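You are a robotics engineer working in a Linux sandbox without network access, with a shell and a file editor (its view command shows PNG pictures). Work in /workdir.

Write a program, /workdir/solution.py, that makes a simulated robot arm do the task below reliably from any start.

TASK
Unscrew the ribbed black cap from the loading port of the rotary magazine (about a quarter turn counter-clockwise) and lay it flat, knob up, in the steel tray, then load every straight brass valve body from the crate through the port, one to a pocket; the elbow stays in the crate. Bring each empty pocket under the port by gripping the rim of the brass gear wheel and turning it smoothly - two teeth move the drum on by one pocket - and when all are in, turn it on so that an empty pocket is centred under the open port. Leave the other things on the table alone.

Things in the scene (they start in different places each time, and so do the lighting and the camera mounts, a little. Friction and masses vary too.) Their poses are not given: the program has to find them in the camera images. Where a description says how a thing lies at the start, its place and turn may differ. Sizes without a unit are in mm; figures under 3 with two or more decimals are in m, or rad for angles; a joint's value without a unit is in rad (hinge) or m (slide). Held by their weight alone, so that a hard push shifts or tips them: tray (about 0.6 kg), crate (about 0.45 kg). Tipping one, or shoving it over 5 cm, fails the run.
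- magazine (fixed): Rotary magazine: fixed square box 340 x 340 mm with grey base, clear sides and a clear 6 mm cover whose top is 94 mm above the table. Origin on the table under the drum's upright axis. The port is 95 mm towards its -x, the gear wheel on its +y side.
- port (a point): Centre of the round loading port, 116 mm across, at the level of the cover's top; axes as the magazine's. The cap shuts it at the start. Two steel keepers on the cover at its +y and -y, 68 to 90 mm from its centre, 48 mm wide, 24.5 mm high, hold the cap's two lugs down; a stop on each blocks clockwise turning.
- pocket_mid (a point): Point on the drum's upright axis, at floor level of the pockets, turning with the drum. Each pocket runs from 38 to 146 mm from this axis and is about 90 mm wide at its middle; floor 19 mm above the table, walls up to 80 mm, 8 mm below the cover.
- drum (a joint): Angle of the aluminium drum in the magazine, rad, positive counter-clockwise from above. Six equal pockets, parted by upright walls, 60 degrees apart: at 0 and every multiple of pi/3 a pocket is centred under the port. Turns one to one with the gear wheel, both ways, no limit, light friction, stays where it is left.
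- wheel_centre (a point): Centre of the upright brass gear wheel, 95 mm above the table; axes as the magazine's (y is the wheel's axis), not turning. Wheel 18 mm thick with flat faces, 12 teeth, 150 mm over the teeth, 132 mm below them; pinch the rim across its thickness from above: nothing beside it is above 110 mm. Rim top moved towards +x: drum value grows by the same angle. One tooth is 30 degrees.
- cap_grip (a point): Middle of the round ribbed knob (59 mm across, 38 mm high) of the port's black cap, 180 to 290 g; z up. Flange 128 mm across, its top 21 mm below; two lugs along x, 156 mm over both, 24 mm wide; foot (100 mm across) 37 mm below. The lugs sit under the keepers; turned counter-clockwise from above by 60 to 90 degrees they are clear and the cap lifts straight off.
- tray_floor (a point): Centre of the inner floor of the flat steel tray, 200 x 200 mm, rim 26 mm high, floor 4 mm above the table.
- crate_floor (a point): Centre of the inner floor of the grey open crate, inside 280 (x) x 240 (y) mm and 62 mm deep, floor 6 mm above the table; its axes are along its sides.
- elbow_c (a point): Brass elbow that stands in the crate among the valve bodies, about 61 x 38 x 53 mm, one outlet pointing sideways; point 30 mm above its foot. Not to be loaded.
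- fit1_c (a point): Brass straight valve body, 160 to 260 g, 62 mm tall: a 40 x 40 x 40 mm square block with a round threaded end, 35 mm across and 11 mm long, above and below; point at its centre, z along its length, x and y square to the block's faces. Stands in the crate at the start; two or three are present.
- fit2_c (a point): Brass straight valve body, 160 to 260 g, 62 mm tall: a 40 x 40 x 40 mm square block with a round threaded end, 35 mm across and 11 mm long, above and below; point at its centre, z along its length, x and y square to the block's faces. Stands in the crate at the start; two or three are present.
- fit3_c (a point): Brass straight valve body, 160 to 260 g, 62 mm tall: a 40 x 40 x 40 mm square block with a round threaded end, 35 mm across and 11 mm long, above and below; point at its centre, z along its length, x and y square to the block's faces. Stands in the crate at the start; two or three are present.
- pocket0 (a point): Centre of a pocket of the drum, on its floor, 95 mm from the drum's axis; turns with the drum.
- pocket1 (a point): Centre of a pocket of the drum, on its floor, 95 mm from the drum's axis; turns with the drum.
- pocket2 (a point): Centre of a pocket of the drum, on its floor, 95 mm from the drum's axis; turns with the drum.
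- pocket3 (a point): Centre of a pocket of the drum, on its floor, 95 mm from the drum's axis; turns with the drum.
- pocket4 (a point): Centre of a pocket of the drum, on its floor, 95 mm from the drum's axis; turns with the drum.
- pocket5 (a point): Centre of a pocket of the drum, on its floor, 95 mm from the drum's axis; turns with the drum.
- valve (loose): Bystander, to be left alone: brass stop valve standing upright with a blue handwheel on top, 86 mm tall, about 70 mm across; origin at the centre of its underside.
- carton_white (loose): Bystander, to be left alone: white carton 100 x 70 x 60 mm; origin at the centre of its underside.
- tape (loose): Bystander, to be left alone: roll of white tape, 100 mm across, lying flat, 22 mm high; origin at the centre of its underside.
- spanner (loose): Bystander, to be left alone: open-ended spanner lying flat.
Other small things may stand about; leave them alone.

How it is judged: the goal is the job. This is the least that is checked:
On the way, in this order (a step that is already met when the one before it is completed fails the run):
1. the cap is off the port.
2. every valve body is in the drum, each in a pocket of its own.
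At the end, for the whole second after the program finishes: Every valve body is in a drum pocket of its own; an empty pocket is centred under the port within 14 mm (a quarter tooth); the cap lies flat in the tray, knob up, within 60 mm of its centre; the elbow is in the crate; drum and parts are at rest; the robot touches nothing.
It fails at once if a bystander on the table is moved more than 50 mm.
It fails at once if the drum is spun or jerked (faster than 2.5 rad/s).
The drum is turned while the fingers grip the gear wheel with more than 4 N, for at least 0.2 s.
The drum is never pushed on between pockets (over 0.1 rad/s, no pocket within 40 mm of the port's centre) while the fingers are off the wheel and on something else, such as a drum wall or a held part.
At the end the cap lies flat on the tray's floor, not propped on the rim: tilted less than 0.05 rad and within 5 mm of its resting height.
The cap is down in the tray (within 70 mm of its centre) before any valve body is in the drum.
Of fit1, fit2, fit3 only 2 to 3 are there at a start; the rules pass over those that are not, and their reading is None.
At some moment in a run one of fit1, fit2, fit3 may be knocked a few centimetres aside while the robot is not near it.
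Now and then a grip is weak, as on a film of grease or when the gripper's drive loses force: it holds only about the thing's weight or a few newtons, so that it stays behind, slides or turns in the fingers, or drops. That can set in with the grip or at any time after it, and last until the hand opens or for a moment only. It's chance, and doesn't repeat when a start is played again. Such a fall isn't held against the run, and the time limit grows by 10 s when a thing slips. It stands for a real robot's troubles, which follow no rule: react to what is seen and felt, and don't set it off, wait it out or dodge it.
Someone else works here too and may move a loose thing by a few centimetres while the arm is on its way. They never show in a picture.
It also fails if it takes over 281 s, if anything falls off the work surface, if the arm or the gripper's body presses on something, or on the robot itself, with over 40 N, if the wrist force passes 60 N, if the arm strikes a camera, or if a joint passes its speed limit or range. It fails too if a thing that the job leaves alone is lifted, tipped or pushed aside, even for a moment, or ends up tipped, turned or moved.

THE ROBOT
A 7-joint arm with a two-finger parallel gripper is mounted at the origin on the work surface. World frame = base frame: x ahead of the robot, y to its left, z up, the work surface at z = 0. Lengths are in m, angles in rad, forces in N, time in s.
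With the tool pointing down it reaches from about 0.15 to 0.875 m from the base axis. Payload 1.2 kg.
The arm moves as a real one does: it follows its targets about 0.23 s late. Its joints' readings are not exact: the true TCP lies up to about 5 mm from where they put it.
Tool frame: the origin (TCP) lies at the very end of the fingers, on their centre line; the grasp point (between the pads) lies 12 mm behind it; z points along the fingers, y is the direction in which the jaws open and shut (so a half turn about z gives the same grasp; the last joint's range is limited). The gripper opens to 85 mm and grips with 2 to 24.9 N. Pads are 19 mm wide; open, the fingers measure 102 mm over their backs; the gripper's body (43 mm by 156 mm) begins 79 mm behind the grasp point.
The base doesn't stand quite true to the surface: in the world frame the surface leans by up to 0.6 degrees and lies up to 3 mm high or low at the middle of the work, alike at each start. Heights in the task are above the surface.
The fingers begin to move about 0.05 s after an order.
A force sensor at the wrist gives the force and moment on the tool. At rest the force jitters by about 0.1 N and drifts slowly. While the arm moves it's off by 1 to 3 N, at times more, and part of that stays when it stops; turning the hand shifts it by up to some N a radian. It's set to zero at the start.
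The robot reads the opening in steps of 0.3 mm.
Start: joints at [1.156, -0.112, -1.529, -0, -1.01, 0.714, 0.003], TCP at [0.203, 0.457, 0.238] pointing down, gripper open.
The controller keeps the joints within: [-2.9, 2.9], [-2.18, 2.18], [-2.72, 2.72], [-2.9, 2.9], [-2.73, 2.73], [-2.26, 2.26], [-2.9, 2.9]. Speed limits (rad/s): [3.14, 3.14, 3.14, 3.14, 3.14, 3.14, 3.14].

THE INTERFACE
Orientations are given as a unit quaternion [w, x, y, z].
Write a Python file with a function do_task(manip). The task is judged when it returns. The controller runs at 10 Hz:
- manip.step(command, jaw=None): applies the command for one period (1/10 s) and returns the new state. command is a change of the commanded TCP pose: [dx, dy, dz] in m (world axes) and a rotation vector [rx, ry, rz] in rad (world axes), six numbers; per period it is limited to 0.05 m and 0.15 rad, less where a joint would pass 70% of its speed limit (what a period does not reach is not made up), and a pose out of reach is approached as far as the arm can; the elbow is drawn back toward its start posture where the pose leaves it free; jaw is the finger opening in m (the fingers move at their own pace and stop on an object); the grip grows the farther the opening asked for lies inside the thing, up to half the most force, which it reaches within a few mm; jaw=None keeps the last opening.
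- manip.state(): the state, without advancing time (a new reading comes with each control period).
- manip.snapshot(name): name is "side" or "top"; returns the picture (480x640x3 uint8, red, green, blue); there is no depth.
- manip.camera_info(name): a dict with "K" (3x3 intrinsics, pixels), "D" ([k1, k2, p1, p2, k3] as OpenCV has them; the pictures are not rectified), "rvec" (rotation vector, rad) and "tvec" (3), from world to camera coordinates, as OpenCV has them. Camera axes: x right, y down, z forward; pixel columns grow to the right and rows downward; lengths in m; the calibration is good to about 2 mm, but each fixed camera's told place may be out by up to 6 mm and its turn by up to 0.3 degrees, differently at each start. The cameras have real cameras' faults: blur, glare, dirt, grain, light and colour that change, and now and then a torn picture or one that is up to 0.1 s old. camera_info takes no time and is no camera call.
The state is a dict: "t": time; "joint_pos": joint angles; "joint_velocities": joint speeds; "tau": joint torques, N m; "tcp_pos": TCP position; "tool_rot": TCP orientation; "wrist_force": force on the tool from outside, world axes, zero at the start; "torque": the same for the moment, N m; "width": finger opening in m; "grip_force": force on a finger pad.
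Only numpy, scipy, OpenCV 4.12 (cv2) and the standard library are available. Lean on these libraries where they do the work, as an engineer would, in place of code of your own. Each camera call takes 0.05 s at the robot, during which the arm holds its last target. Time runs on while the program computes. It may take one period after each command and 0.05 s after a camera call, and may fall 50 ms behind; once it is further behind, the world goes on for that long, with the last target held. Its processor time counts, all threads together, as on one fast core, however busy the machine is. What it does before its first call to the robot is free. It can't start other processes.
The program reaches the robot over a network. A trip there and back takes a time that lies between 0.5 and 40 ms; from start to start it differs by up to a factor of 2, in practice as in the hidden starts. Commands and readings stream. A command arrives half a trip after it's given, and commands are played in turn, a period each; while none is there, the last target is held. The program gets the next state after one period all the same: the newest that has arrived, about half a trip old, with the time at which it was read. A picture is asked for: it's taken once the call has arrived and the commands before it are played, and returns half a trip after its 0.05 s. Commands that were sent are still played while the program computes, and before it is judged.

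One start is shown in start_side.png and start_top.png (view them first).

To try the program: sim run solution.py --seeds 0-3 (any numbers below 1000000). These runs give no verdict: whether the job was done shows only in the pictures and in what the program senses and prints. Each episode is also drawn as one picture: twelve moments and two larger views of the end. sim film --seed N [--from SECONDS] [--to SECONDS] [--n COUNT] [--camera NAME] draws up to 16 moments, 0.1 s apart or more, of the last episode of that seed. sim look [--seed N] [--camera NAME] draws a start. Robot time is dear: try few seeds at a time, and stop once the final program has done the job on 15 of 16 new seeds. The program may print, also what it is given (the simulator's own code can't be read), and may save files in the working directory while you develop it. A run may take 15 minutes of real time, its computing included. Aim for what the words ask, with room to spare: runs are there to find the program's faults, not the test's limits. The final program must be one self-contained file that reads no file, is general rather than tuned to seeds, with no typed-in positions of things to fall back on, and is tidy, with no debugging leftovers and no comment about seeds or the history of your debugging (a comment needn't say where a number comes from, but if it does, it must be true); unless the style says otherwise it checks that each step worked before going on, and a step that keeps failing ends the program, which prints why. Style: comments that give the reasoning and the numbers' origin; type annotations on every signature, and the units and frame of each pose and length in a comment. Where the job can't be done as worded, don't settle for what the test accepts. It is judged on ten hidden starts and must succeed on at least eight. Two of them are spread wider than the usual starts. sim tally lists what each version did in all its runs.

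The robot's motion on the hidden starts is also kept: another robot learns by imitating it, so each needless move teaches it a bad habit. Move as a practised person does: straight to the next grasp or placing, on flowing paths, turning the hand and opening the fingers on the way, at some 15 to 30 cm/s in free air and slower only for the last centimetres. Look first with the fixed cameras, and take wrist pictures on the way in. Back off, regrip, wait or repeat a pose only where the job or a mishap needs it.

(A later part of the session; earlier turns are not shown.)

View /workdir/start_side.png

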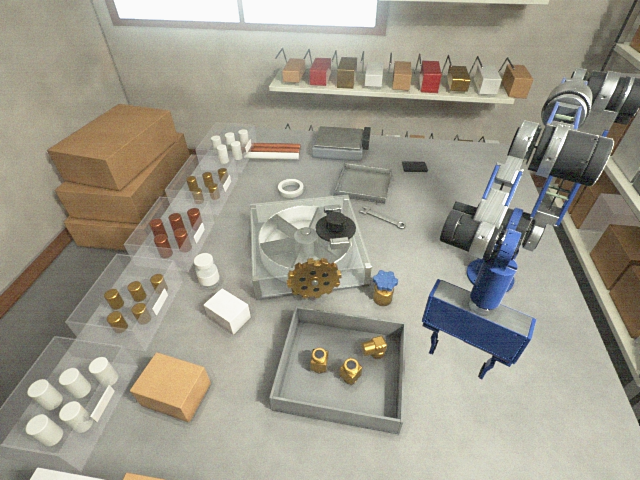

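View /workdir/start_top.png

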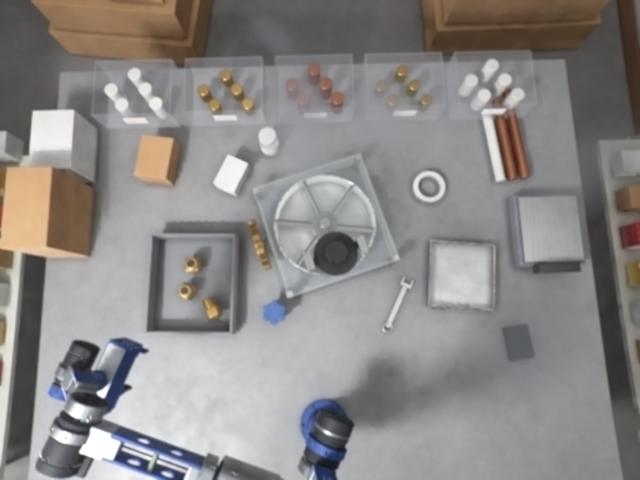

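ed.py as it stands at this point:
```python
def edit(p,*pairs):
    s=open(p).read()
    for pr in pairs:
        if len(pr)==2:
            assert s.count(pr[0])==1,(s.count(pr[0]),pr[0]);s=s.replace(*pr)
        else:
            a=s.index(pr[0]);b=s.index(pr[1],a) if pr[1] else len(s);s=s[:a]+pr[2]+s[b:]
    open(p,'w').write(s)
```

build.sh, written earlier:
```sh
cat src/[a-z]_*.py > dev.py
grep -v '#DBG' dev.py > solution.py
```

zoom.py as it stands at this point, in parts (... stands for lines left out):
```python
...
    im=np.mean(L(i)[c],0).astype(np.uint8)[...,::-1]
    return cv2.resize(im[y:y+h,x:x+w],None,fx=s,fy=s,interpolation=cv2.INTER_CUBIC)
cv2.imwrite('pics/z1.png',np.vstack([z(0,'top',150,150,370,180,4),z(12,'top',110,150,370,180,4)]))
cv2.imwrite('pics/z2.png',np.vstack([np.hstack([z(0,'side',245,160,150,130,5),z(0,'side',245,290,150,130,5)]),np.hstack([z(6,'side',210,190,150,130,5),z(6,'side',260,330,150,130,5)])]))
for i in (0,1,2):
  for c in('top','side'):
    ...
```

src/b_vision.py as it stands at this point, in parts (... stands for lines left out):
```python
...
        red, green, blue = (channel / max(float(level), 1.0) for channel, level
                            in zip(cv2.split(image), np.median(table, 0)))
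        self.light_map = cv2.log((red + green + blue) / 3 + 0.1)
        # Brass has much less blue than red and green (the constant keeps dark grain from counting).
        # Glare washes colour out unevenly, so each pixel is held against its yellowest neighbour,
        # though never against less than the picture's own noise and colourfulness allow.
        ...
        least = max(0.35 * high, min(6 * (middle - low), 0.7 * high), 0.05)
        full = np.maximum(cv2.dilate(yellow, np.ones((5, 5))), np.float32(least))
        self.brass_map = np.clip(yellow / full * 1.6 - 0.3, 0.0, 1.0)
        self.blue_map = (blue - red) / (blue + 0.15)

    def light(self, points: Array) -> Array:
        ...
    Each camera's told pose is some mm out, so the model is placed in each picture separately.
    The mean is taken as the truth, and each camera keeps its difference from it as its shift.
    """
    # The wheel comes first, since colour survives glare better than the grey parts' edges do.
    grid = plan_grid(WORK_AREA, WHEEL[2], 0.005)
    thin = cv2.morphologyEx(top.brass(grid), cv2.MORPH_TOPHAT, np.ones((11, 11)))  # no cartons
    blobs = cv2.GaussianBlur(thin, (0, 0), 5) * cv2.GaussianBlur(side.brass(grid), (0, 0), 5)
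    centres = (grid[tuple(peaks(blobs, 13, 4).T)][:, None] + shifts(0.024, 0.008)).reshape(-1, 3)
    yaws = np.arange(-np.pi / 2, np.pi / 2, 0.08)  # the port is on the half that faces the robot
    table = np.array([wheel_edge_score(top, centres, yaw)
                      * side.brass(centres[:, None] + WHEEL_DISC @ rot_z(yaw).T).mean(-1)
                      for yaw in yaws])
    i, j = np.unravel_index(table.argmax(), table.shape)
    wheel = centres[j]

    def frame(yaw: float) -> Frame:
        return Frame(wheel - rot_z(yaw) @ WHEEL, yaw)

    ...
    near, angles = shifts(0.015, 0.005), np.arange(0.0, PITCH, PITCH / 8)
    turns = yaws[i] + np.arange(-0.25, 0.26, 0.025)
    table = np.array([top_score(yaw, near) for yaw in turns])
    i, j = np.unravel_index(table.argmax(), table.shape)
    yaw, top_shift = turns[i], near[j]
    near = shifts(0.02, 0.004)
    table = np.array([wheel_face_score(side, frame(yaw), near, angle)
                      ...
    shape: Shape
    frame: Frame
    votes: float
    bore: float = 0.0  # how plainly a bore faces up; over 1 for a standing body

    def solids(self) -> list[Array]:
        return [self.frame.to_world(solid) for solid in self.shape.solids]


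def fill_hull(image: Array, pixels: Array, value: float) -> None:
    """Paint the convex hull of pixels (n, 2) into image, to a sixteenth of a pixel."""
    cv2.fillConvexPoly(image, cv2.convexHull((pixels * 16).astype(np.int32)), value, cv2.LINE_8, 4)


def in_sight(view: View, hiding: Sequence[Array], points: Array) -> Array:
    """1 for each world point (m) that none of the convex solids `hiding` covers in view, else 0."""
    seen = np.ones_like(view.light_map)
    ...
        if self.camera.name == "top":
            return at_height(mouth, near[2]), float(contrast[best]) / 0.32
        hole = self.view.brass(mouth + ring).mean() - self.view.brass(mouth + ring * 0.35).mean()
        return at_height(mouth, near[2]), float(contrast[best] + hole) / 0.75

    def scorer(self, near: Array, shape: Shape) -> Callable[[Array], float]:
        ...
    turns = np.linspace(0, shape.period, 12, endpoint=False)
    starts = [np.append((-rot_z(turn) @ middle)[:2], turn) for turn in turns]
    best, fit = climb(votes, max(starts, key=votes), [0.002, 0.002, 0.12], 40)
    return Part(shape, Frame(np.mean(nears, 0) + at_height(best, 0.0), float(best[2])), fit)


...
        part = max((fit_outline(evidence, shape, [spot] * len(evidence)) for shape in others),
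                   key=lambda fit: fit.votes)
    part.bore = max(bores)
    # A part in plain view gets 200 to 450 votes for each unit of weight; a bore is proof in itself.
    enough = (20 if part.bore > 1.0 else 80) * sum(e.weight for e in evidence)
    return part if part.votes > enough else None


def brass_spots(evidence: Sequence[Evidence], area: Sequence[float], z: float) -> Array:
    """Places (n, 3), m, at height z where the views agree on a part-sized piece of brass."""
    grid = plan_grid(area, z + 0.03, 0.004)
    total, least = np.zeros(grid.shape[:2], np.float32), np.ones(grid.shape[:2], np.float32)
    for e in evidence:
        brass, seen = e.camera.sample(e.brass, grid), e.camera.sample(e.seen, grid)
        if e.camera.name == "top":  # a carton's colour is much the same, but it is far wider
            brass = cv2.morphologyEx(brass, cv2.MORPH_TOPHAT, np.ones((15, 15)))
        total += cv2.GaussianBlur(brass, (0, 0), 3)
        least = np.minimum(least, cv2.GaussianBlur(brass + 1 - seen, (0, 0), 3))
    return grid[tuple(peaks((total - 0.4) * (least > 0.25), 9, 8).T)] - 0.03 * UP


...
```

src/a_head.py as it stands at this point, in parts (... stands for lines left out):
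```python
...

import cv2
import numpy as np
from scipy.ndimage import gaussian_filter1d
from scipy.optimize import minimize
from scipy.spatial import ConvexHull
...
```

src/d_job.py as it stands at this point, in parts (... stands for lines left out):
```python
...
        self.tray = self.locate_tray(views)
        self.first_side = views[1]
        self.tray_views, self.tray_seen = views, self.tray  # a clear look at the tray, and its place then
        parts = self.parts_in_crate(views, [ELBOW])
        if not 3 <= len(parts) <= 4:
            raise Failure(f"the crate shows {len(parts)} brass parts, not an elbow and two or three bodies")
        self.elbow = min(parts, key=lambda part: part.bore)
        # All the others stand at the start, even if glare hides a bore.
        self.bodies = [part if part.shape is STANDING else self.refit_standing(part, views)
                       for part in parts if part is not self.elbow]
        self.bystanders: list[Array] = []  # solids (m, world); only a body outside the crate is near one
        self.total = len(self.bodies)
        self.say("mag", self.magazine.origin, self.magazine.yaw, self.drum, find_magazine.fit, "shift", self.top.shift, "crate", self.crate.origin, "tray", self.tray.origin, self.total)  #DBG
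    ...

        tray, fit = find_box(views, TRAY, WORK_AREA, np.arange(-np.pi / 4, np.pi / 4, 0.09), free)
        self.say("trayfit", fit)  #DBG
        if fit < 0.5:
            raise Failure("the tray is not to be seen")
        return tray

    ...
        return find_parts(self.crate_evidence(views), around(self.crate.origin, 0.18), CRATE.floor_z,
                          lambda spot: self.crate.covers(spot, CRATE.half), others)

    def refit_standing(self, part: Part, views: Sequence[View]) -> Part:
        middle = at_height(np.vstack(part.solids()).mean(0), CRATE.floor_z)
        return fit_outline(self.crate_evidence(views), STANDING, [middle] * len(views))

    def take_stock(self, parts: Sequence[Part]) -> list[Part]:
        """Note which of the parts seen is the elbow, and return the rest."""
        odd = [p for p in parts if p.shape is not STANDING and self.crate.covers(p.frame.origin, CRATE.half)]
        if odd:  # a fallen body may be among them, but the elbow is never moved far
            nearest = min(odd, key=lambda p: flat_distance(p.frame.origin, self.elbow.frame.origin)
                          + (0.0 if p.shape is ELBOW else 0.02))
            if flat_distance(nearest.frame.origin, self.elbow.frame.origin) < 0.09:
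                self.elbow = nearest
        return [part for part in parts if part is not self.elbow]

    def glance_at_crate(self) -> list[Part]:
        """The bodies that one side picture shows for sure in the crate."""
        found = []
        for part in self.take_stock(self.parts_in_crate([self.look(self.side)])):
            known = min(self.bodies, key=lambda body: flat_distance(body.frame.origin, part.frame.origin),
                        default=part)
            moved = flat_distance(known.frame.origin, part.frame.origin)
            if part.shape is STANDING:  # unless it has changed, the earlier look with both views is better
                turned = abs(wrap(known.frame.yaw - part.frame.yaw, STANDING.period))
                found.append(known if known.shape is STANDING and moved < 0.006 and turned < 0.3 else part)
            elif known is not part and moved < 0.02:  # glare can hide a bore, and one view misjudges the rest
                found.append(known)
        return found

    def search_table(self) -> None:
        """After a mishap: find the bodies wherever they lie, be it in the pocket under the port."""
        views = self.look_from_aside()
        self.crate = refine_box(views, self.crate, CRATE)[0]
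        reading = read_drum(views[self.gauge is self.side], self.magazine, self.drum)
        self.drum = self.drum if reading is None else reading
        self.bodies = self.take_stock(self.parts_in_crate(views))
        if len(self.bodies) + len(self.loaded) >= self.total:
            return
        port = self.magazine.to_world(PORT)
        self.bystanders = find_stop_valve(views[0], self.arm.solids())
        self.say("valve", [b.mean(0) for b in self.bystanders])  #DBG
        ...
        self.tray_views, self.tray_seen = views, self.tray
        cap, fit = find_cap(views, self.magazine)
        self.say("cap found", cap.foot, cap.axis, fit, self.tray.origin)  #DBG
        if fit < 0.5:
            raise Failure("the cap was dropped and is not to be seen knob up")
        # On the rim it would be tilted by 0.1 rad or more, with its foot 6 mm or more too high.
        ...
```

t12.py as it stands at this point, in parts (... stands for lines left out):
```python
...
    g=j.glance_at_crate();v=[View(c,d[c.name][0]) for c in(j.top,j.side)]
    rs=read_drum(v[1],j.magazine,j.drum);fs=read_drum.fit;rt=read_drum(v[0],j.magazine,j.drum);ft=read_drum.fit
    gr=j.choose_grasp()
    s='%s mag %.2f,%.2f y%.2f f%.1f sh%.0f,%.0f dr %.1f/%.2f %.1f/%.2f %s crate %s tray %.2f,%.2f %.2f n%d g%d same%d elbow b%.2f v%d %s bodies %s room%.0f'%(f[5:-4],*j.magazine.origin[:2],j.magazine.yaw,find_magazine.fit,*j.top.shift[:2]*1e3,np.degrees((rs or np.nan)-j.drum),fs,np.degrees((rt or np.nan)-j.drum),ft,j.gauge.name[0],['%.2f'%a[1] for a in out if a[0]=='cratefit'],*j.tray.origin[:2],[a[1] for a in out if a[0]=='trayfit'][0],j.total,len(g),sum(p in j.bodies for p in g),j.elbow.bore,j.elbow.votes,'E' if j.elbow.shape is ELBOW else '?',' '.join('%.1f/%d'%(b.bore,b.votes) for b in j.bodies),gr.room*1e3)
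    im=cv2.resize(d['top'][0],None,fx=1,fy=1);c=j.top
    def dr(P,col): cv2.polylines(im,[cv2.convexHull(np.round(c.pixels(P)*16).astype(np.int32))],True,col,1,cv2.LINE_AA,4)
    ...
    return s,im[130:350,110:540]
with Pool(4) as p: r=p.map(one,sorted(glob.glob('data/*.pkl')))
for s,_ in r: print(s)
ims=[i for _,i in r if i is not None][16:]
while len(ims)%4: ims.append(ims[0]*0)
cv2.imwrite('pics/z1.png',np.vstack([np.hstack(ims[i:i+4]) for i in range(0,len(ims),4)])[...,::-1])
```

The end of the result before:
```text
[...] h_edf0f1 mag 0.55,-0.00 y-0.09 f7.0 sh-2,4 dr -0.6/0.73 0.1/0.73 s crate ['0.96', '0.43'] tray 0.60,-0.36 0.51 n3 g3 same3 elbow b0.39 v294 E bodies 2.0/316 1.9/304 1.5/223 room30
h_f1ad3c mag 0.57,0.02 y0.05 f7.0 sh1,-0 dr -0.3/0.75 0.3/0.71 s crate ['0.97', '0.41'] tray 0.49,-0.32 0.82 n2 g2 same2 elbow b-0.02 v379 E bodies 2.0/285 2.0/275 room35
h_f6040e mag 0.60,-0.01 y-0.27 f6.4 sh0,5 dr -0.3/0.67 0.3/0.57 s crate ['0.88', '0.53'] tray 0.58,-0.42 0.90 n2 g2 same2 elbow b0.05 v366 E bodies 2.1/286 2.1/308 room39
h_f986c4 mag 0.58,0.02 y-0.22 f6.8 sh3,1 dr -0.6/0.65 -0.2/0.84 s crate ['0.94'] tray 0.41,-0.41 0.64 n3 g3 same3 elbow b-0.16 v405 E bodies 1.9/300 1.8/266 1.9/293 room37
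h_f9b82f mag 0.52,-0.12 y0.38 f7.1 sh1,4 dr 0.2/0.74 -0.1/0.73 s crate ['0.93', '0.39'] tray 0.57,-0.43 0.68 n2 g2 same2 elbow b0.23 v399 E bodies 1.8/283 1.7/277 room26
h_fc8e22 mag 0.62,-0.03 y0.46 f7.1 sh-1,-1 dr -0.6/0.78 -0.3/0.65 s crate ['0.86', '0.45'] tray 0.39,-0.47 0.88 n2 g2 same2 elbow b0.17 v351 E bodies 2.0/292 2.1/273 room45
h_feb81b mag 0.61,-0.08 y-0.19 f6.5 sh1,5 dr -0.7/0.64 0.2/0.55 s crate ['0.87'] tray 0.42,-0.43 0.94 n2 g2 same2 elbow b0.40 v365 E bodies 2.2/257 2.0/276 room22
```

```bash
cd /workdir; cat > t13.py <<'E'
from dev import *
import pickle,sys
rows=[]
for n in sys.argv[1:]:
    d=pickle.load(open(f'data/{n}.pkl','rb'));r=[]
    for c in('top','side'):
        im=np.median(d[c][:3],0).astype(np.uint8);v=View(Camera(c,d[c+'_info']),im)
        sl=np.s_[130:360,110:450] if c=='top' else np.s_[200:430,170:450]
        r+=[im[sl].copy(),cv2.cvtColor((v.brass_map*255).astype(np.uint8),cv2.COLOR_GRAY2RGB)[sl]]
    cv2.putText(r[0],n,(5,15),0,.5,(255,0,0));rows.append(cv2.resize(np.hstack(r),None,fx=1.25,fy=1.25))
cv2.imwrite('pics/z2.png',np.vstack(rows)[...,::-1])
E
python3 t13.py g_7 h_3de55d h_4711d5 h_56c7af h_568a51 h_9fdb16 h_008c45
```

View /workdir/pics/z2.png

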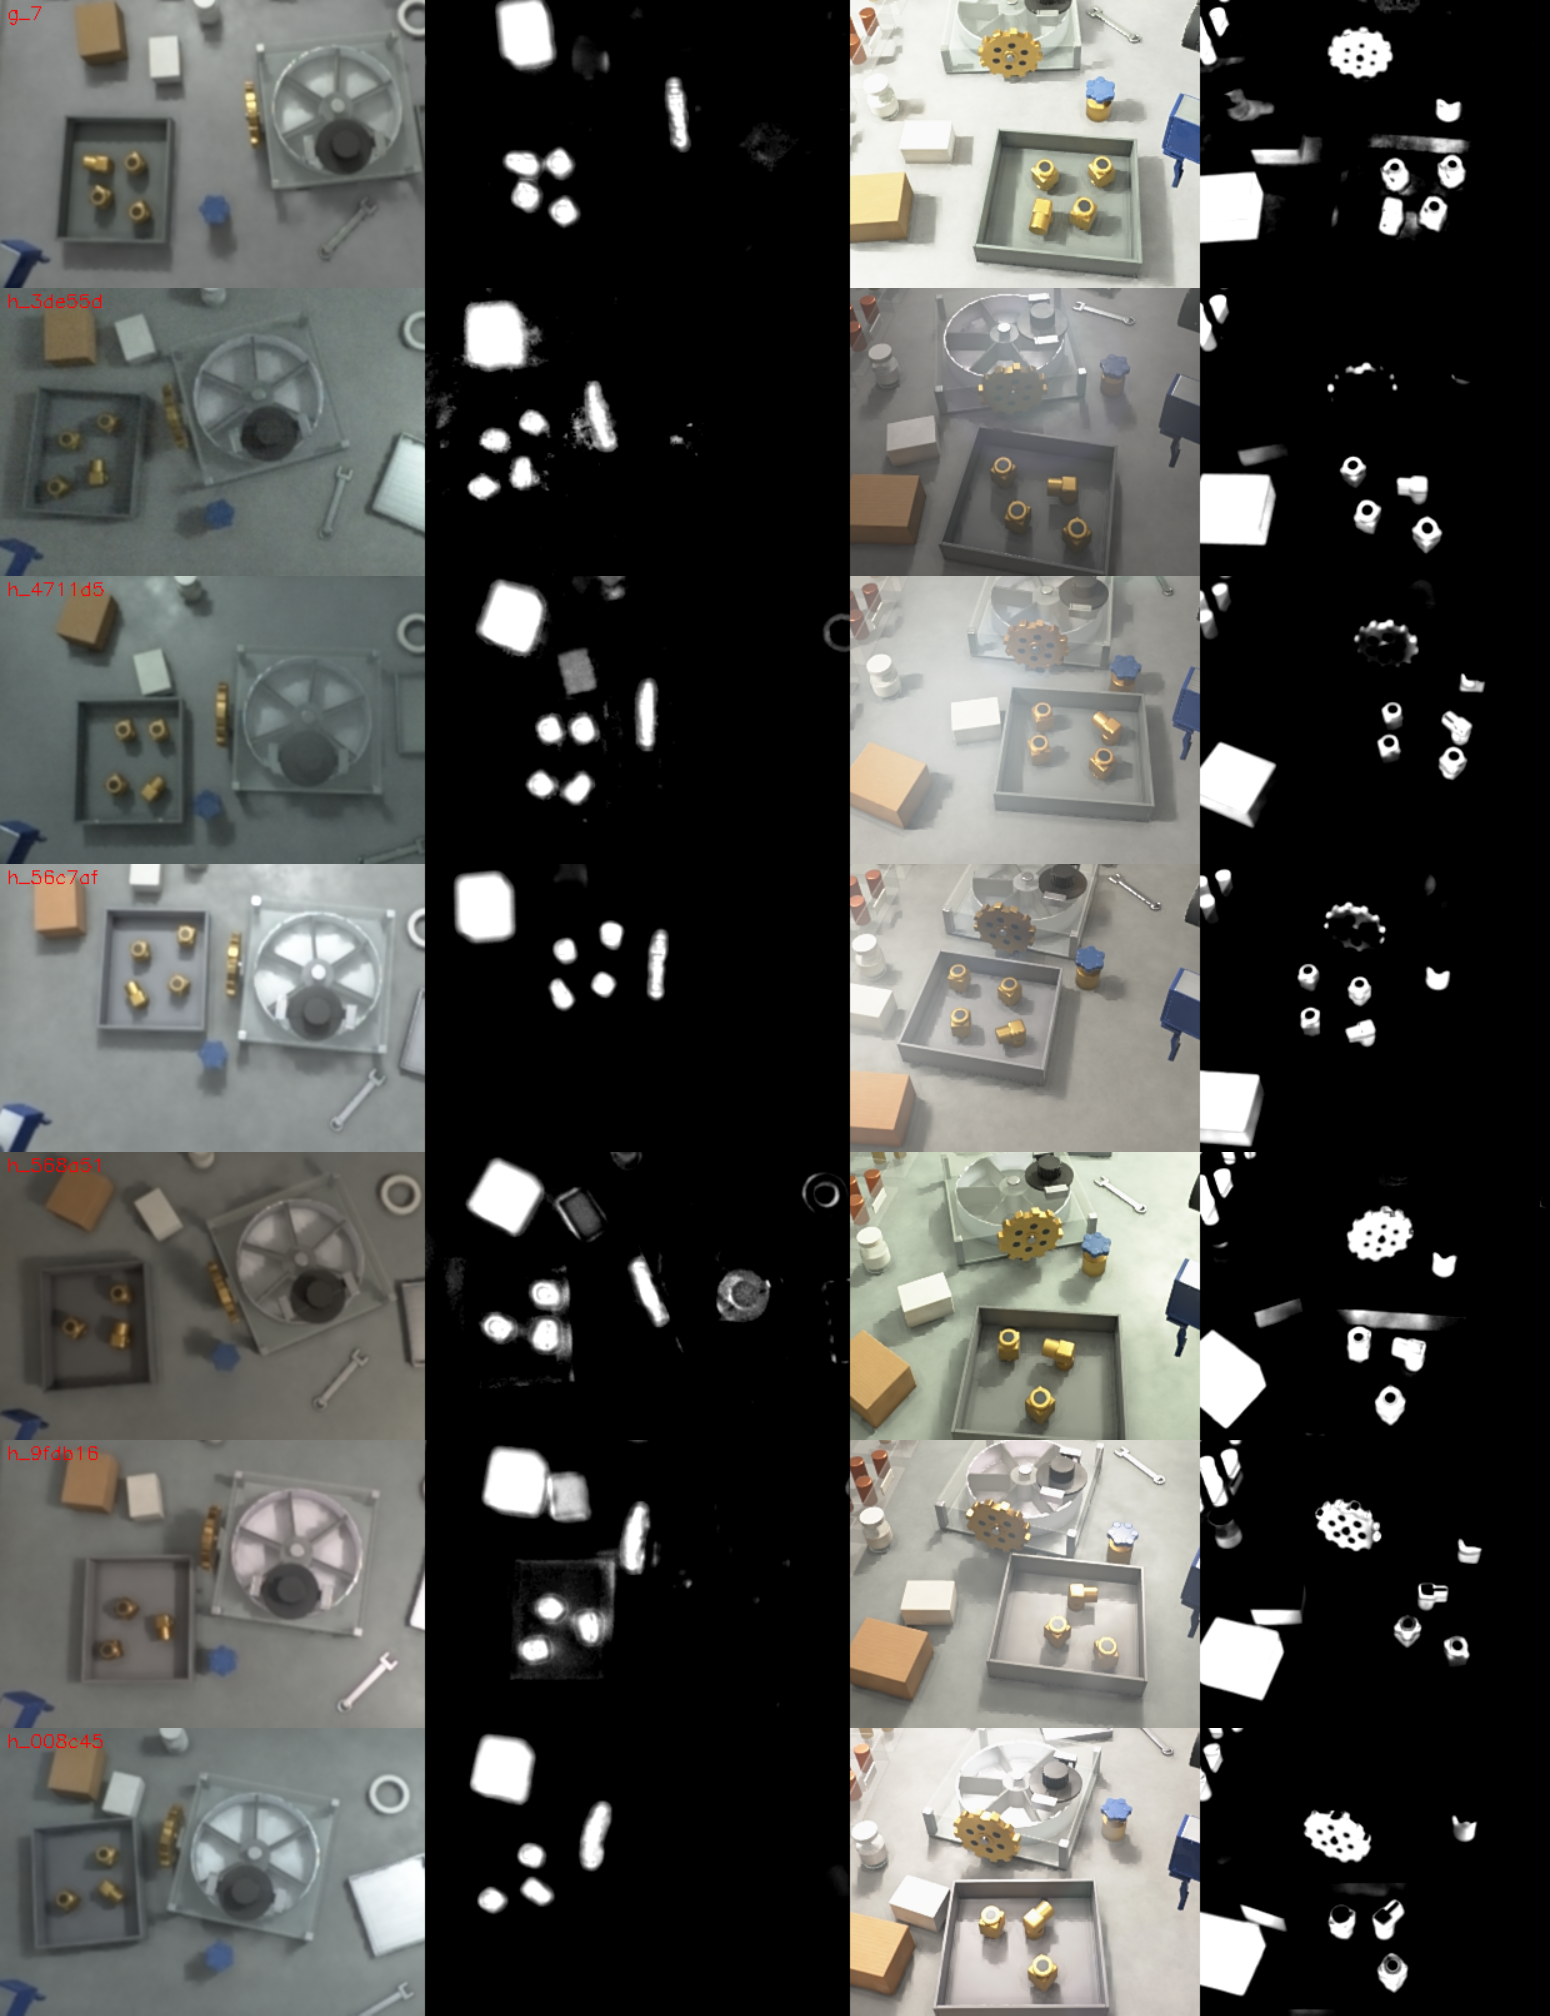

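```bash
cd /workdir; python3 - <<'E'
from ed import edit
edit('src/b_vision.py',
("        # Brass has much less blue","        self.blue_map",'''        # Brass has much less blue than red and green; the constant keeps tinted shadows from counting.
        yellow = (np.minimum(red, 1.25 * green) - blue) / (red + 0.8)
        # A veil of glare tints whole regions: take off the local median (on a grid of 10 pixels).
        tint = cv2.resize(median_filter(cv2.blur(yellow, (5, 5))[5::10, 5::10], 11), yellow.shape[::-1])
        yellow -= np.minimum(tint, 0.03)  # what is yellower than that is a carton, not a tint
        # Glare also washes colour out unevenly, so each pixel is held against its yellowest
        # neighbour, though never against less than the picture's noise and colourfulness allow.
        low, middle, high = np.percentile(yellow[::4, ::4], (10.0, 40.0, 99.0))
        least = max(0.35 * high, min(8 * (middle - low), 0.7 * high), 0.03)
        full = np.maximum(cv2.dilate(yellow, np.ones((3, 3))), np.float32(least))
        self.brass_map = np.clip(yellow / full * 1.6 - 0.35, 0.0, 1.0)
'''),
("    # The wheel comes first","    def frame(yaw",'''    # The wheel comes first, since colour survives glare better than the grey parts' edges do.
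    grid = plan_grid(WORK_AREA, WHEEL[2], 0.005)
    thin = cv2.morphologyEx(top.brass(grid), cv2.MORPH_TOPHAT, np.ones((11, 11)))  # no cartons
    blobs = cv2.GaussianBlur(thin, (0, 0), 6) * (1 + cv2.GaussianBlur(side.brass(grid), (0, 0), 6))
    centres = (grid[tuple(peaks(blobs, 13, 8).T)][:, None] + shifts(0.024, 0.008)).reshape(-1, 3)
    yaws = np.arange(-np.pi / 2, np.pi / 2, 0.08)  # the port is on the half that faces the robot
    table = np.array([wheel_edge_score(top, centres, yaw)
                      * (1 + side.brass(centres[:, None] + WHEEL_DISC @ rot_z(yaw).T).mean(-1))
                      for yaw in yaws])
    i, j = np.unravel_index(table.argmax(), table.shape)
    wheel = centres[j]

'''),
("    i, j = np.unravel_index(table.argmax(), table.shape)\n\n    def both","    i, j = np.unravel_index((table + housing_score(side, frame(yaw), near) / 2).argmax(), table.shape)\n\n    def both"),
("/ 0.32\n","/ 0.38\n"),("hole) / 0.75","hole) / 0.88"),
("    bore: float = 0.0  # how plainly a bore faces up; over 1 for a standing body\n","    bore: float = 0.0  # how plainly a bore faces up; over 1 for a standing body\n    side: View | None = None  # the side picture in which it was found\n"),
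("        return [self.frame.to_world(solid) for solid in self.shape.solids]\n",'''        return [self.frame.to_world(solid) for solid in self.shape.solids]

    def looks_the_same(self, side: View) -> bool:
        """Whether the side picture shows at its place just what it showed when the part was found."""
        middle = tuple(side.camera.pixels(self.frame.origin + 0.04 * UP))
        was, now = (cv2.getRectSubPix(view.light_map, (21, 25), middle) for view in (self.side or side, side))
        Part.ncc = cv2.matchTemplate(now, was, cv2.TM_CCOEFF_NORMED)[0, 0]  #DBG
        return self.side is not None and cv2.matchTemplate(now, was, cv2.TM_CCOEFF_NORMED)[0, 0] > 0.8
'''),
("    return Part(shape, Frame(np.mean(nears, 0) + at_height(best, 0.0), float(best[2])), fit)","    side = next((e.view for e in evidence if e.camera.name == \"side\"), None)\n    return Part(shape, Frame(np.mean(nears, 0) + at_height(best, 0.0), float(best[2])), fit, side=side)"),
("    # A part in plain view gets","def brass_spots",'''    # A part in plain view gets 200 to 450 votes for each unit of weight, and a third of that in glare.
    enough = (0 if part.bore > 1.0 else 40) * sum(e.weight for e in evidence)
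    return part if part.votes > enough else None


'''),
("    return grid[tuple(peaks((total - 0.4) * (least > 0.25), 9, 8).T)] - 0.03 * UP","    return grid[tuple(peaks((total - 0.4) * (least > 0.1), 9, 8).T)] - 0.03 * UP"),
("        least = np.minimum(least, cv2.GaussianBlur(brass + 1 - seen, (0, 0), 3))\n","        # Parts cannot hide each other from the top view, so it has to be the surer of the two.\n        needed = 0.4 if e.camera.name == \"top\" else 0.12\n        agreed &= cv2.GaussianBlur(brass + 1 - seen, (0, 0), 3) > needed\n"),
("total, least = np.zeros(grid.shape[:2], np.float32), np.ones(grid.shape[:2], np.float32)","total, agreed = np.zeros(grid.shape[:2], np.float32), np.ones(grid.shape[:2], bool)"),
("(least > 0.1)","agreed"),
)
edit('src/a_head.py',("import gaussian_filter1d","import gaussian_filter1d, median_filter"))
edit('src/d_job.py',
("        parts = self.parts_in_crate(views, [ELBOW])\n","        self.bystanders","        self.elbow, self.bodies = self.sort_parts(views)\n"),
("    def refit_standing","    def take_stock",'''    def sort_parts(self, views: Sequence[View]) -> tuple[Part, list[Part]]:
        """The elbow and the bodies at the start, when all the bodies stand."""
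        parts = self.parts_in_crate(views, [ELBOW])
        self.say("parts", [(round(p.bore, 2), round(p.votes)) for p in parts])  #DBG
        bodies = [part for part in parts if part.shape is STANDING]
        others = sorted((part for part in parts if part.shape is ELBOW), key=lambda part: part.votes)
        if bodies and not others:  # a shadow on the elbow can pass for a faint bore
            others = [min(bodies, key=lambda part: part.bore)]
            bodies.remove(others[0])
        for other in others[:-1]:  # and glare can hide a real one: then the outline decides
            middle = at_height(np.vstack(other.solids()).mean(0), CRATE.floor_z)
            body = fit_outline(self.crate_evidence(views), STANDING, [middle] * len(views))
            if body.votes > max(other.votes, 100):
                bodies.append(body)
        if not others or not 2 <= len(bodies) <= 3:
            raise Failure(f"the crate shows {len(parts)} brass parts, not an elbow and two or three bodies")
        return others[-1], bodies

'''),
("    def take_stock","    def search_table",'''    def take_stock(self, parts: Sequence[Part]) -> list[Part]:
        """Note which of the parts in the crate is the elbow, and return the rest."""
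        def unlikeness(part: Part) -> float:
            return flat_distance(part.frame.origin, self.elbow.frame.origin) + 0.02 * (part.shape is not ELBOW)

        # A fallen body may look much like it, but the elbow is never moved by more than a few cm.
        odd = [part for part in parts if part.shape is not STANDING and unlikeness(part) < 0.1]
        self.elbow = min(odd, key=unlikeness, default=self.elbow)
        return [part for part in parts if part is not self.elbow]

    def glance_at_crate(self) -> list[Part]:
        """The bodies that one side picture shows for sure in the crate."""
        side = self.look(self.side)
        parts = self.parts_in_crate([side])
        if not self.elbow.looks_the_same(side):
            parts = self.take_stock(parts)
        # One view alone is trusted only with a bore; where nothing has changed, the earlier look stands.
        fresh = [part for part in parts if part.shape is STANDING
                 and flat_distance(part.frame.origin, self.elbow.frame.origin) > 0.03]
        kept = []
        for body in self.bodies:
            alike = [part for part in fresh if flat_distance(part.frame.origin, body.frame.origin) < 0.006
                     and abs(wrap(part.frame.yaw - body.frame.yaw, STANDING.period)) < 0.3]
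            if (alike and body.shape is STANDING) or body.looks_the_same(side):
                kept.append(body)
        return kept + [part for part in fresh
                       if all(flat_distance(part.frame.origin, body.frame.origin) > 0.03 for body in kept)]

'''),
("        if fit < 0.5:\n            raise Failure(\"the tray","        if fit < 0.4:\n            raise Failure(\"the tray"),
)
s=open('t12.py').read().replace("gr.room*1e3)","gr.room*1e3)+' np%d'%len([a for a in out if a[0]=='parts'][0][1])").replace("ims=[i for _,i in r if i is not None][16:]","ims=[i for _,i in r if i is not None][16:]")
open('t12.py','w').write(s)
E
sh build.sh; python3 t12.py | sed 's/mag [^ ]* //; s/sh[^ ]* //'
```

```text
g_0 y0.11 f7.5 dr 0.6/0.79 -0.2/0.63 s crate ['0.89', '0.85'] tray 0.47,-0.43 0.68 n3 g3 same3 elbow b0.41 v434 E bodies 1.6/268 1.5/312 1.6/285 room28 np4
g_1 y-0.06 f7.2 dr 0.0/0.85 0.4/0.65 s crate ['0.96'] tray 0.41,-0.37 0.78 n3 g3 same3 elbow b0.18 v598 E bodies 1.8/328 1.7/345 1.8/372 room42 np4
g_10 y0.02 f7.3 dr -0.2/0.73 0.1/0.65 s crate ['0.94'] tray 0.55,-0.38 0.62 n2 g2 same2 elbow b0.41 v436 E bodies 1.6/300 1.7/304 room45 np3
g_11 y0.20 f6.8 dr -0.6/0.74 -0.1/0.51 s crate ['0.79'] tray 0.52,-0.42 0.60 n3 g3 same3 elbow b0.27 v388 E bodies 1.6/290 1.6/267 1.7/307 room35 np4
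g_12 y0.34 f7.1 dr -0.2/0.87 -0.0/0.83 s crate ['0.93', '0.35'] tray 0.48,-0.31 0.84 n2 g2 same2 elbow b0.40 v519 E bodies 1.7/355 1.8/359 room27 np3
g_13 y-0.02 f7.3 dr 0.2/0.84 -0.3/0.64 s crate ['0.86'] tray 0.51,-0.41 0.75 n3 g3 same3 elbow b0.63 v391 E bodies 1.8/326 1.9/295 1.9/315 room30 np4
g_14 y0.11 f6.4 dr 0.4/0.67 -0.0/0.72 s crate ['1.02'] tray 0.42,-0.37 0.80 n3 g3 same3 elbow b0.57 v250 E bodies 1.6/324 1.4/294 1.4/164 room35 np4
g_15 y-0.15 f6.4 dr -0.2/0.69 -0.4/0.72 s crate ['0.91'] tray 0.40,-0.45 0.81 n2 g2 same2 elbow b0.48 v397 E bodies 1.8/360 1.9/348 room26 np3
g_2 y-0.07 f7.2 dr 0.4/0.81 -0.1/0.74 s crate ['1.10'] tray 0.42,-0.36 0.81 n3 g3 same3 elbow b0.52 v392 E bodies 2.1/335 2.1/345 2.1/335 room53 np4
g_3 y0.44 f7.2 dr -0.7/0.82 -0.1/0.66 s crate ['1.01'] tray 0.56,-0.45 0.89 n2 g2 same2 elbow b0.37 v521 E bodies 1.5/333 1.7/321 room33 np3
g_4 y0.12 f7.3 dr 0.1/0.80 -0.1/0.68 s crate ['0.94', '0.40'] tray 0.58,-0.44 0.71 n2 g2 same2 elbow b0.36 v388 E bodies 1.8/317 1.8/329 room25 np3
g_5 y-0.51 f6.4 dr -0.4/0.51 0.3/0.74 s crate ['0.83'] tray 0.41,-0.40 0.84 n2 g2 same2 elbow b0.29 v470 E bodies 1.6/338 1.9/338 room36 np3
g_6 y0.21 f7.7 dr -0.6/0.87 0.1/0.81 s crate ['0.88'] tray 0.49,-0.41 0.59 n2 g2 same2 elbow b0.22 v543 E bodies 1.7/362 1.8/377 room24 np3
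g_7 y0.12 f7.1 dr -0.7/0.84 0.2/0.62 s crate ['1.06'] tray 0.54,-0.45 0.69 n3 g3 same3 elbow b0.30 v462 E bodies 1.8/360 1.8/343 1.9/334 room29 np4
g_8 y0.30 f7.2 dr -0.2/0.68 -0.1/0.79 s crate ['0.88'] tray 0.56,-0.42 0.65 n2 g2 same2 elbow b0.53 v457 E bodies 1.9/334 1.9/328 room32 np3
g_9 y-0.39 f6.6 dr -0.3/0.65 0.4/0.55 s crate ['0.90'] tray 0.39,-0.46 0.70 n2 g2 same2 elbow b0.45 v304 E bodies 1.7/290 1.8/244 room50 np3
h_008c45 y-0.23 f6.4 dr -0.2/0.74 0.3/0.71 s crate ['1.05'] tray 0.43,-0.34 0.84 n2 g2 same2 elbow b0.32 v231 E bodies 1.5/326 1.4/135 room36 np3
h_0ea15a y0.43 f6.4 dr 0.0/0.74 0.1/0.62 s crate ['1.00', '0.34'] tray 0.39,-0.36 0.71 n3 g3 same3 elbow b0.21 v495 E bodies 1.7/331 1.8/317 1.9/326 room42 np4
h_2e32cb y-0.34 f7.0 dr -0.4/0.71 0.2/0.66 s crate ['0.87', '0.35'] tray 0.45,-0.47 0.70 n2 g2 same2 elbow b0.48 v499 E bodies 1.8/355 1.8/317 room37 np3
h_2ff25c y-0.19 f7.2 dr 0.6/0.80 0.1/0.79 s crate ['0.80', '0.46'] tray 0.53,-0.38 0.63 n3 g3 same3 elbow b0.57 v350 E bodies 1.8/355 1.9/359 1.8/356 room33 np4
h_370d0d y0.16 f6.8 dr -0.5/0.65 -0.3/0.82 s crate ['0.90'] tray 0.54,-0.36 0.75 n2 g2 same2 elbow b0.66 v479 E bodies 1.8/322 1.7/297 room31 np3
h_3de55d y0.26 f4.8 dr nan/0.04 -0.0/0.70 t crate ['0.79', '0.31'] tray 0.37,-0.38 0.79 n3 g3 same3 elbow b0.56 v328 E bodies 1.6/163 1.4/80 1.7/131 room40 np4
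h_40af11 y-0.11 f7.0 dr -0.3/0.82 0.0/0.65 s crate ['1.04'] tray 0.49,-0.33 0.63 n3 g3 same3 elbow b0.33 v480 E bodies 1.9/336 1.9/301 1.8/362 room33 np4
h_4711d5 y-0.04 f5.3 dr nan/0.11 0.1/0.63 t crate ['0.94'] tray 0.53,-0.42 0.66 n3 g3 same3 elbow b0.49 v358 E bodies 1.7/248 1.5/99 1.4/86 room44 np4
h_50d7fa y0.05 f6.6 dr -1.0/0.79 0.6/0.55 s crate ['1.06'] tray 0.45,-0.39 0.84 n2 g2 same2 elbow b0.43 v485 E bodies 1.9/369 2.0/378 room40 np3
h_568a51 y0.39 f7.2 dr -0.5/0.85 0.1/0.66 s crate ['0.96'] tray 0.46,-0.44 0.82 n2 g2 same2 elbow b0.33 v532 E bodies 1.9/367 1.8/401 room37 np3
h_56c7af y-0.11 f5.8 dr nan/0.12 -0.1/0.62 t crate ['0.93'] tray 0.40,-0.44 0.76 n3 g3 same3 elbow b0.64 v334 E bodies 1.4/256 1.4/158 1.4/173 room51 np4
h_5b36d1 y0.43 f7.7 dr -0.2/0.84 0.2/0.82 s crate ['0.87'] tray 0.55,-0.33 0.72 n2 g2 same2 elbow b0.36 v559 E bodies 1.8/348 1.9/317 room41 np3
h_5b72d8 y0.32 f7.1 dr -0.1/0.81 -0.4/0.79 s crate ['0.94', '0.29'] tray 0.53,-0.33 0.60 n3 g3 same3 elbow b0.30 v406 E bodies 1.5/120 1.4/226 1.6/139 room24 np4
h_5ba68b y-0.21 f6.4 dr -0.6/0.59 0.2/0.67 s crate ['0.90'] tray 0.56,-0.42 0.87 n2 g2 same2 elbow b0.23 v491 E bodies 1.6/328 1.6/315 room38 np3
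h_641020 y0.13 f7.1 dr 0.2/0.76 -0.1/0.67 s crate ['1.01'] tray 0.54,-0.45 0.62 n2 g2 same2 elbow b0.66 v419 E bodies 1.8/323 1.9/332 room30 np3
h_6717f8 y-0.42 f6.0 dr 0.4/0.65 0.3/0.78 s crate ['0.91', '0.36'] tray 0.39,-0.38 0.65 n2 g2 same2 elbow b0.43 v425 E bodies 1.8/314 2.0/344 room54 np3
h_692b8b y-0.12 f7.0 dr -0.8/0.71 0.1/0.73 s crate ['0.93'] tray 0.44,-0.42 0.88 n3 g3 same3 elbow b0.36 v423 E bodies 1.6/300 1.6/301 1.7/323 room40 np4
h_721163 y-0.01 f7.5 dr 1.0/0.77 -0.1/0.69 s crate ['0.96', '0.53'] tray 0.50,-0.47 0.79 n2 g2 same2 elbow b0.28 v406 E bodies 1.8/307 1.8/336 room25 np3
h_799dda y0.01 f7.4 dr -0.3/0.85 -0.0/0.75 s crate ['0.90', '0.42'] tray 0.54,-0.40 0.77 n3 g3 same3 elbow b0.34 v536 E bodies 1.3/383 1.8/333 1.7/385 room30 np4
h_7a250f y0.41 f7.2 dr -0.0/0.76 -0.1/0.66 s crate ['1.02'] tray 0.55,-0.40 0.72 n3 g3 same3 elbow b0.72 v450 E bodies 1.6/319 1.6/311 1.7/322 room32 np4
h_7b5504 y0.49 f7.5 dr -0.2/0.81 0.0/0.77 s crate ['1.00'] tray 0.47,-0.44 0.80 n2 g2 same2 elbow b0.35 v466 E bodies 1.8/350 1.9/338 room36 np3
h_8590ac y0.24 f6.8 dr -0.9/0.74 0.4/0.72 s crate ['1.01'] tray 0.40,-0.45 0.79 n3 g3 same3 elbow b0.50 v489 E bodies 1.8/302 1.7/297 1.8/319 room31 np4
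h_866b66 y-0.13 f7.1 dr 0.4/0.68 -0.1/0.68 s crate ['0.97'] tray 0.45,-0.44 0.95 n2 g2 same2 elbow b1.20 v364 ? bodies 1.8/323 1.7/341 room47 np3
h_8ab01d y-0.16 f7.0 dr -0.9/0.70 -0.0/0.59 s crate ['0.94', '0.40'] tray 0.46,-0.36 0.82 n2 g2 same2 elbow b0.32 v459 E bodies 1.9/356 1.9/347 room26 np3
h_963067 y0.24 f7.5 dr -0.6/0.82 -0.0/0.81 s crate ['0.92'] tray 0.49,-0.45 0.81 n2 g2 same2 elbow b0.33 v418 E bodies 1.7/274 1.8/306 room33 np3
data/h_9fdb16.pkl FAIL the crate 1 brass parts, not an elbow and two or three bodies[('cratefit', 0.9489864706993103), ('trayfit', 0.861655056476593), ('parts', [(0.58, 100)])]
h_a7e2f2 y0.20 f7.0 dr -0.9/0.76 0.0/0.68 s crate ['0.79', '0.35'] tray 0.57,-0.40 0.72 n3 g3 same3 elbow b0.43 v403 E bodies 1.7/291 1.7/300 1.7/307 room21 np4
h_b04e0b y0.12 f7.8 dr -0.0/0.81 -0.1/0.71 s crate ['0.90'] tray 0.52,-0.37 0.54 n2 g2 same2 elbow b0.31 v413 E bodies 1.9/338 1.9/376 room30 np3
h_b95298 y-0.04 f6.7 dr -0.2/0.77 0.0/0.77 s crate ['0.90', '0.90'] tray 0.41,-0.33 0.80 n3 g3 same3 elbow b0.43 v434 E bodies 1.3/311 1.4/367 1.5/340 room46 np4
h_c6a6ae y-0.33 f6.9 dr 0.2/0.59 -0.1/0.62 s crate ['0.96', '0.45'] tray 0.43,-0.44 0.84 n2 g2 same2 elbow b0.46 v427 E bodies 1.5/286 1.7/305 room34 np3
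h_c94824 y-0.14 f6.2 dr 0.1/0.46 0.0/0.74 s crate ['1.02'] tray 0.39,-0.29 0.68 n3 g3 same3 elbow b0.28 v375 E bodies 1.4/312 1.5/296 1.4/282 room32 np4
h_d33b72 y-0.01 f7.0 dr 0.7/0.79 0.1/0.69 s crate ['1.06'] tray 0.55,-0.46 0.82 n2 g2 same2 elbow b0.52 v397 E bodies 1.8/288 1.7/300 room44 np3
h_e875ce y-0.16 f6.8 dr -0.3/0.79 0.4/0.55 s crate ['1.17'] tray 0.38,-0.43 0.84 n2 g2 same2 elbow b0.51 v522 E bodies 1.7/337 1.9/326 room40 np3
h_edf0f1 y-0.09 f7.0 dr -0.7/0.72 0.2/0.73 s crate ['0.92'] tray 0.60,-0.34 0.51 n3 g3 same3 elbow b0.47 v370 E bodies 1.4/260 1.7/310 1.7/299 room30 np4
h_f1ad3c y0.05 f7.0 dr -0.5/0.74 0.3/0.71 s crate ['0.97'] tray 0.49,-0.32 0.82 n2 g2 same2 elbow b0.22 v475 E bodies 1.7/309 1.7/311 room35 np3
h_f6040e y-0.27 f6.5 dr -0.5/0.67 0.5/0.57 s crate ['0.87'] tray 0.58,-0.42 0.90 n2 g2 same2 elbow b0.28 v470 E bodies 1.8/319 1.8/290 room35 np3
h_f986c4 y-0.22 f6.9 dr -0.7/0.66 -0.2/0.84 s crate ['0.93'] tray 0.41,-0.41 0.63 n3 g3 same3 elbow b0.26 v486 E bodies 1.6/333 1.6/291 1.6/309 room34 np4
h_f9b82f y0.38 f7.1 dr 0.0/0.75 -0.1/0.73 s crate ['0.93'] tray 0.57,-0.43 0.68 n2 g2 same2 elbow b0.38 v483 E bodies 1.5/288 1.4/279 room27 np3
h_fc8e22 y0.46 f7.1 dr -0.7/0.77 -0.3/0.65 s crate ['0.86'] tray 0.39,-0.47 0.88 n2 g2 same2 elbow b0.95 v462 E bodies 1.7/305 1.8/288 room44 np3
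h_feb81b y-0.19 f6.5 dr -0.4/0.61 0.2/0.55 s crate ['0.86'] tray 0.42,-0.43 0.94 n2 g2 same2 elbow b0.43 v448 E bodies 1.8/285 1.7/310 room18 np3
```

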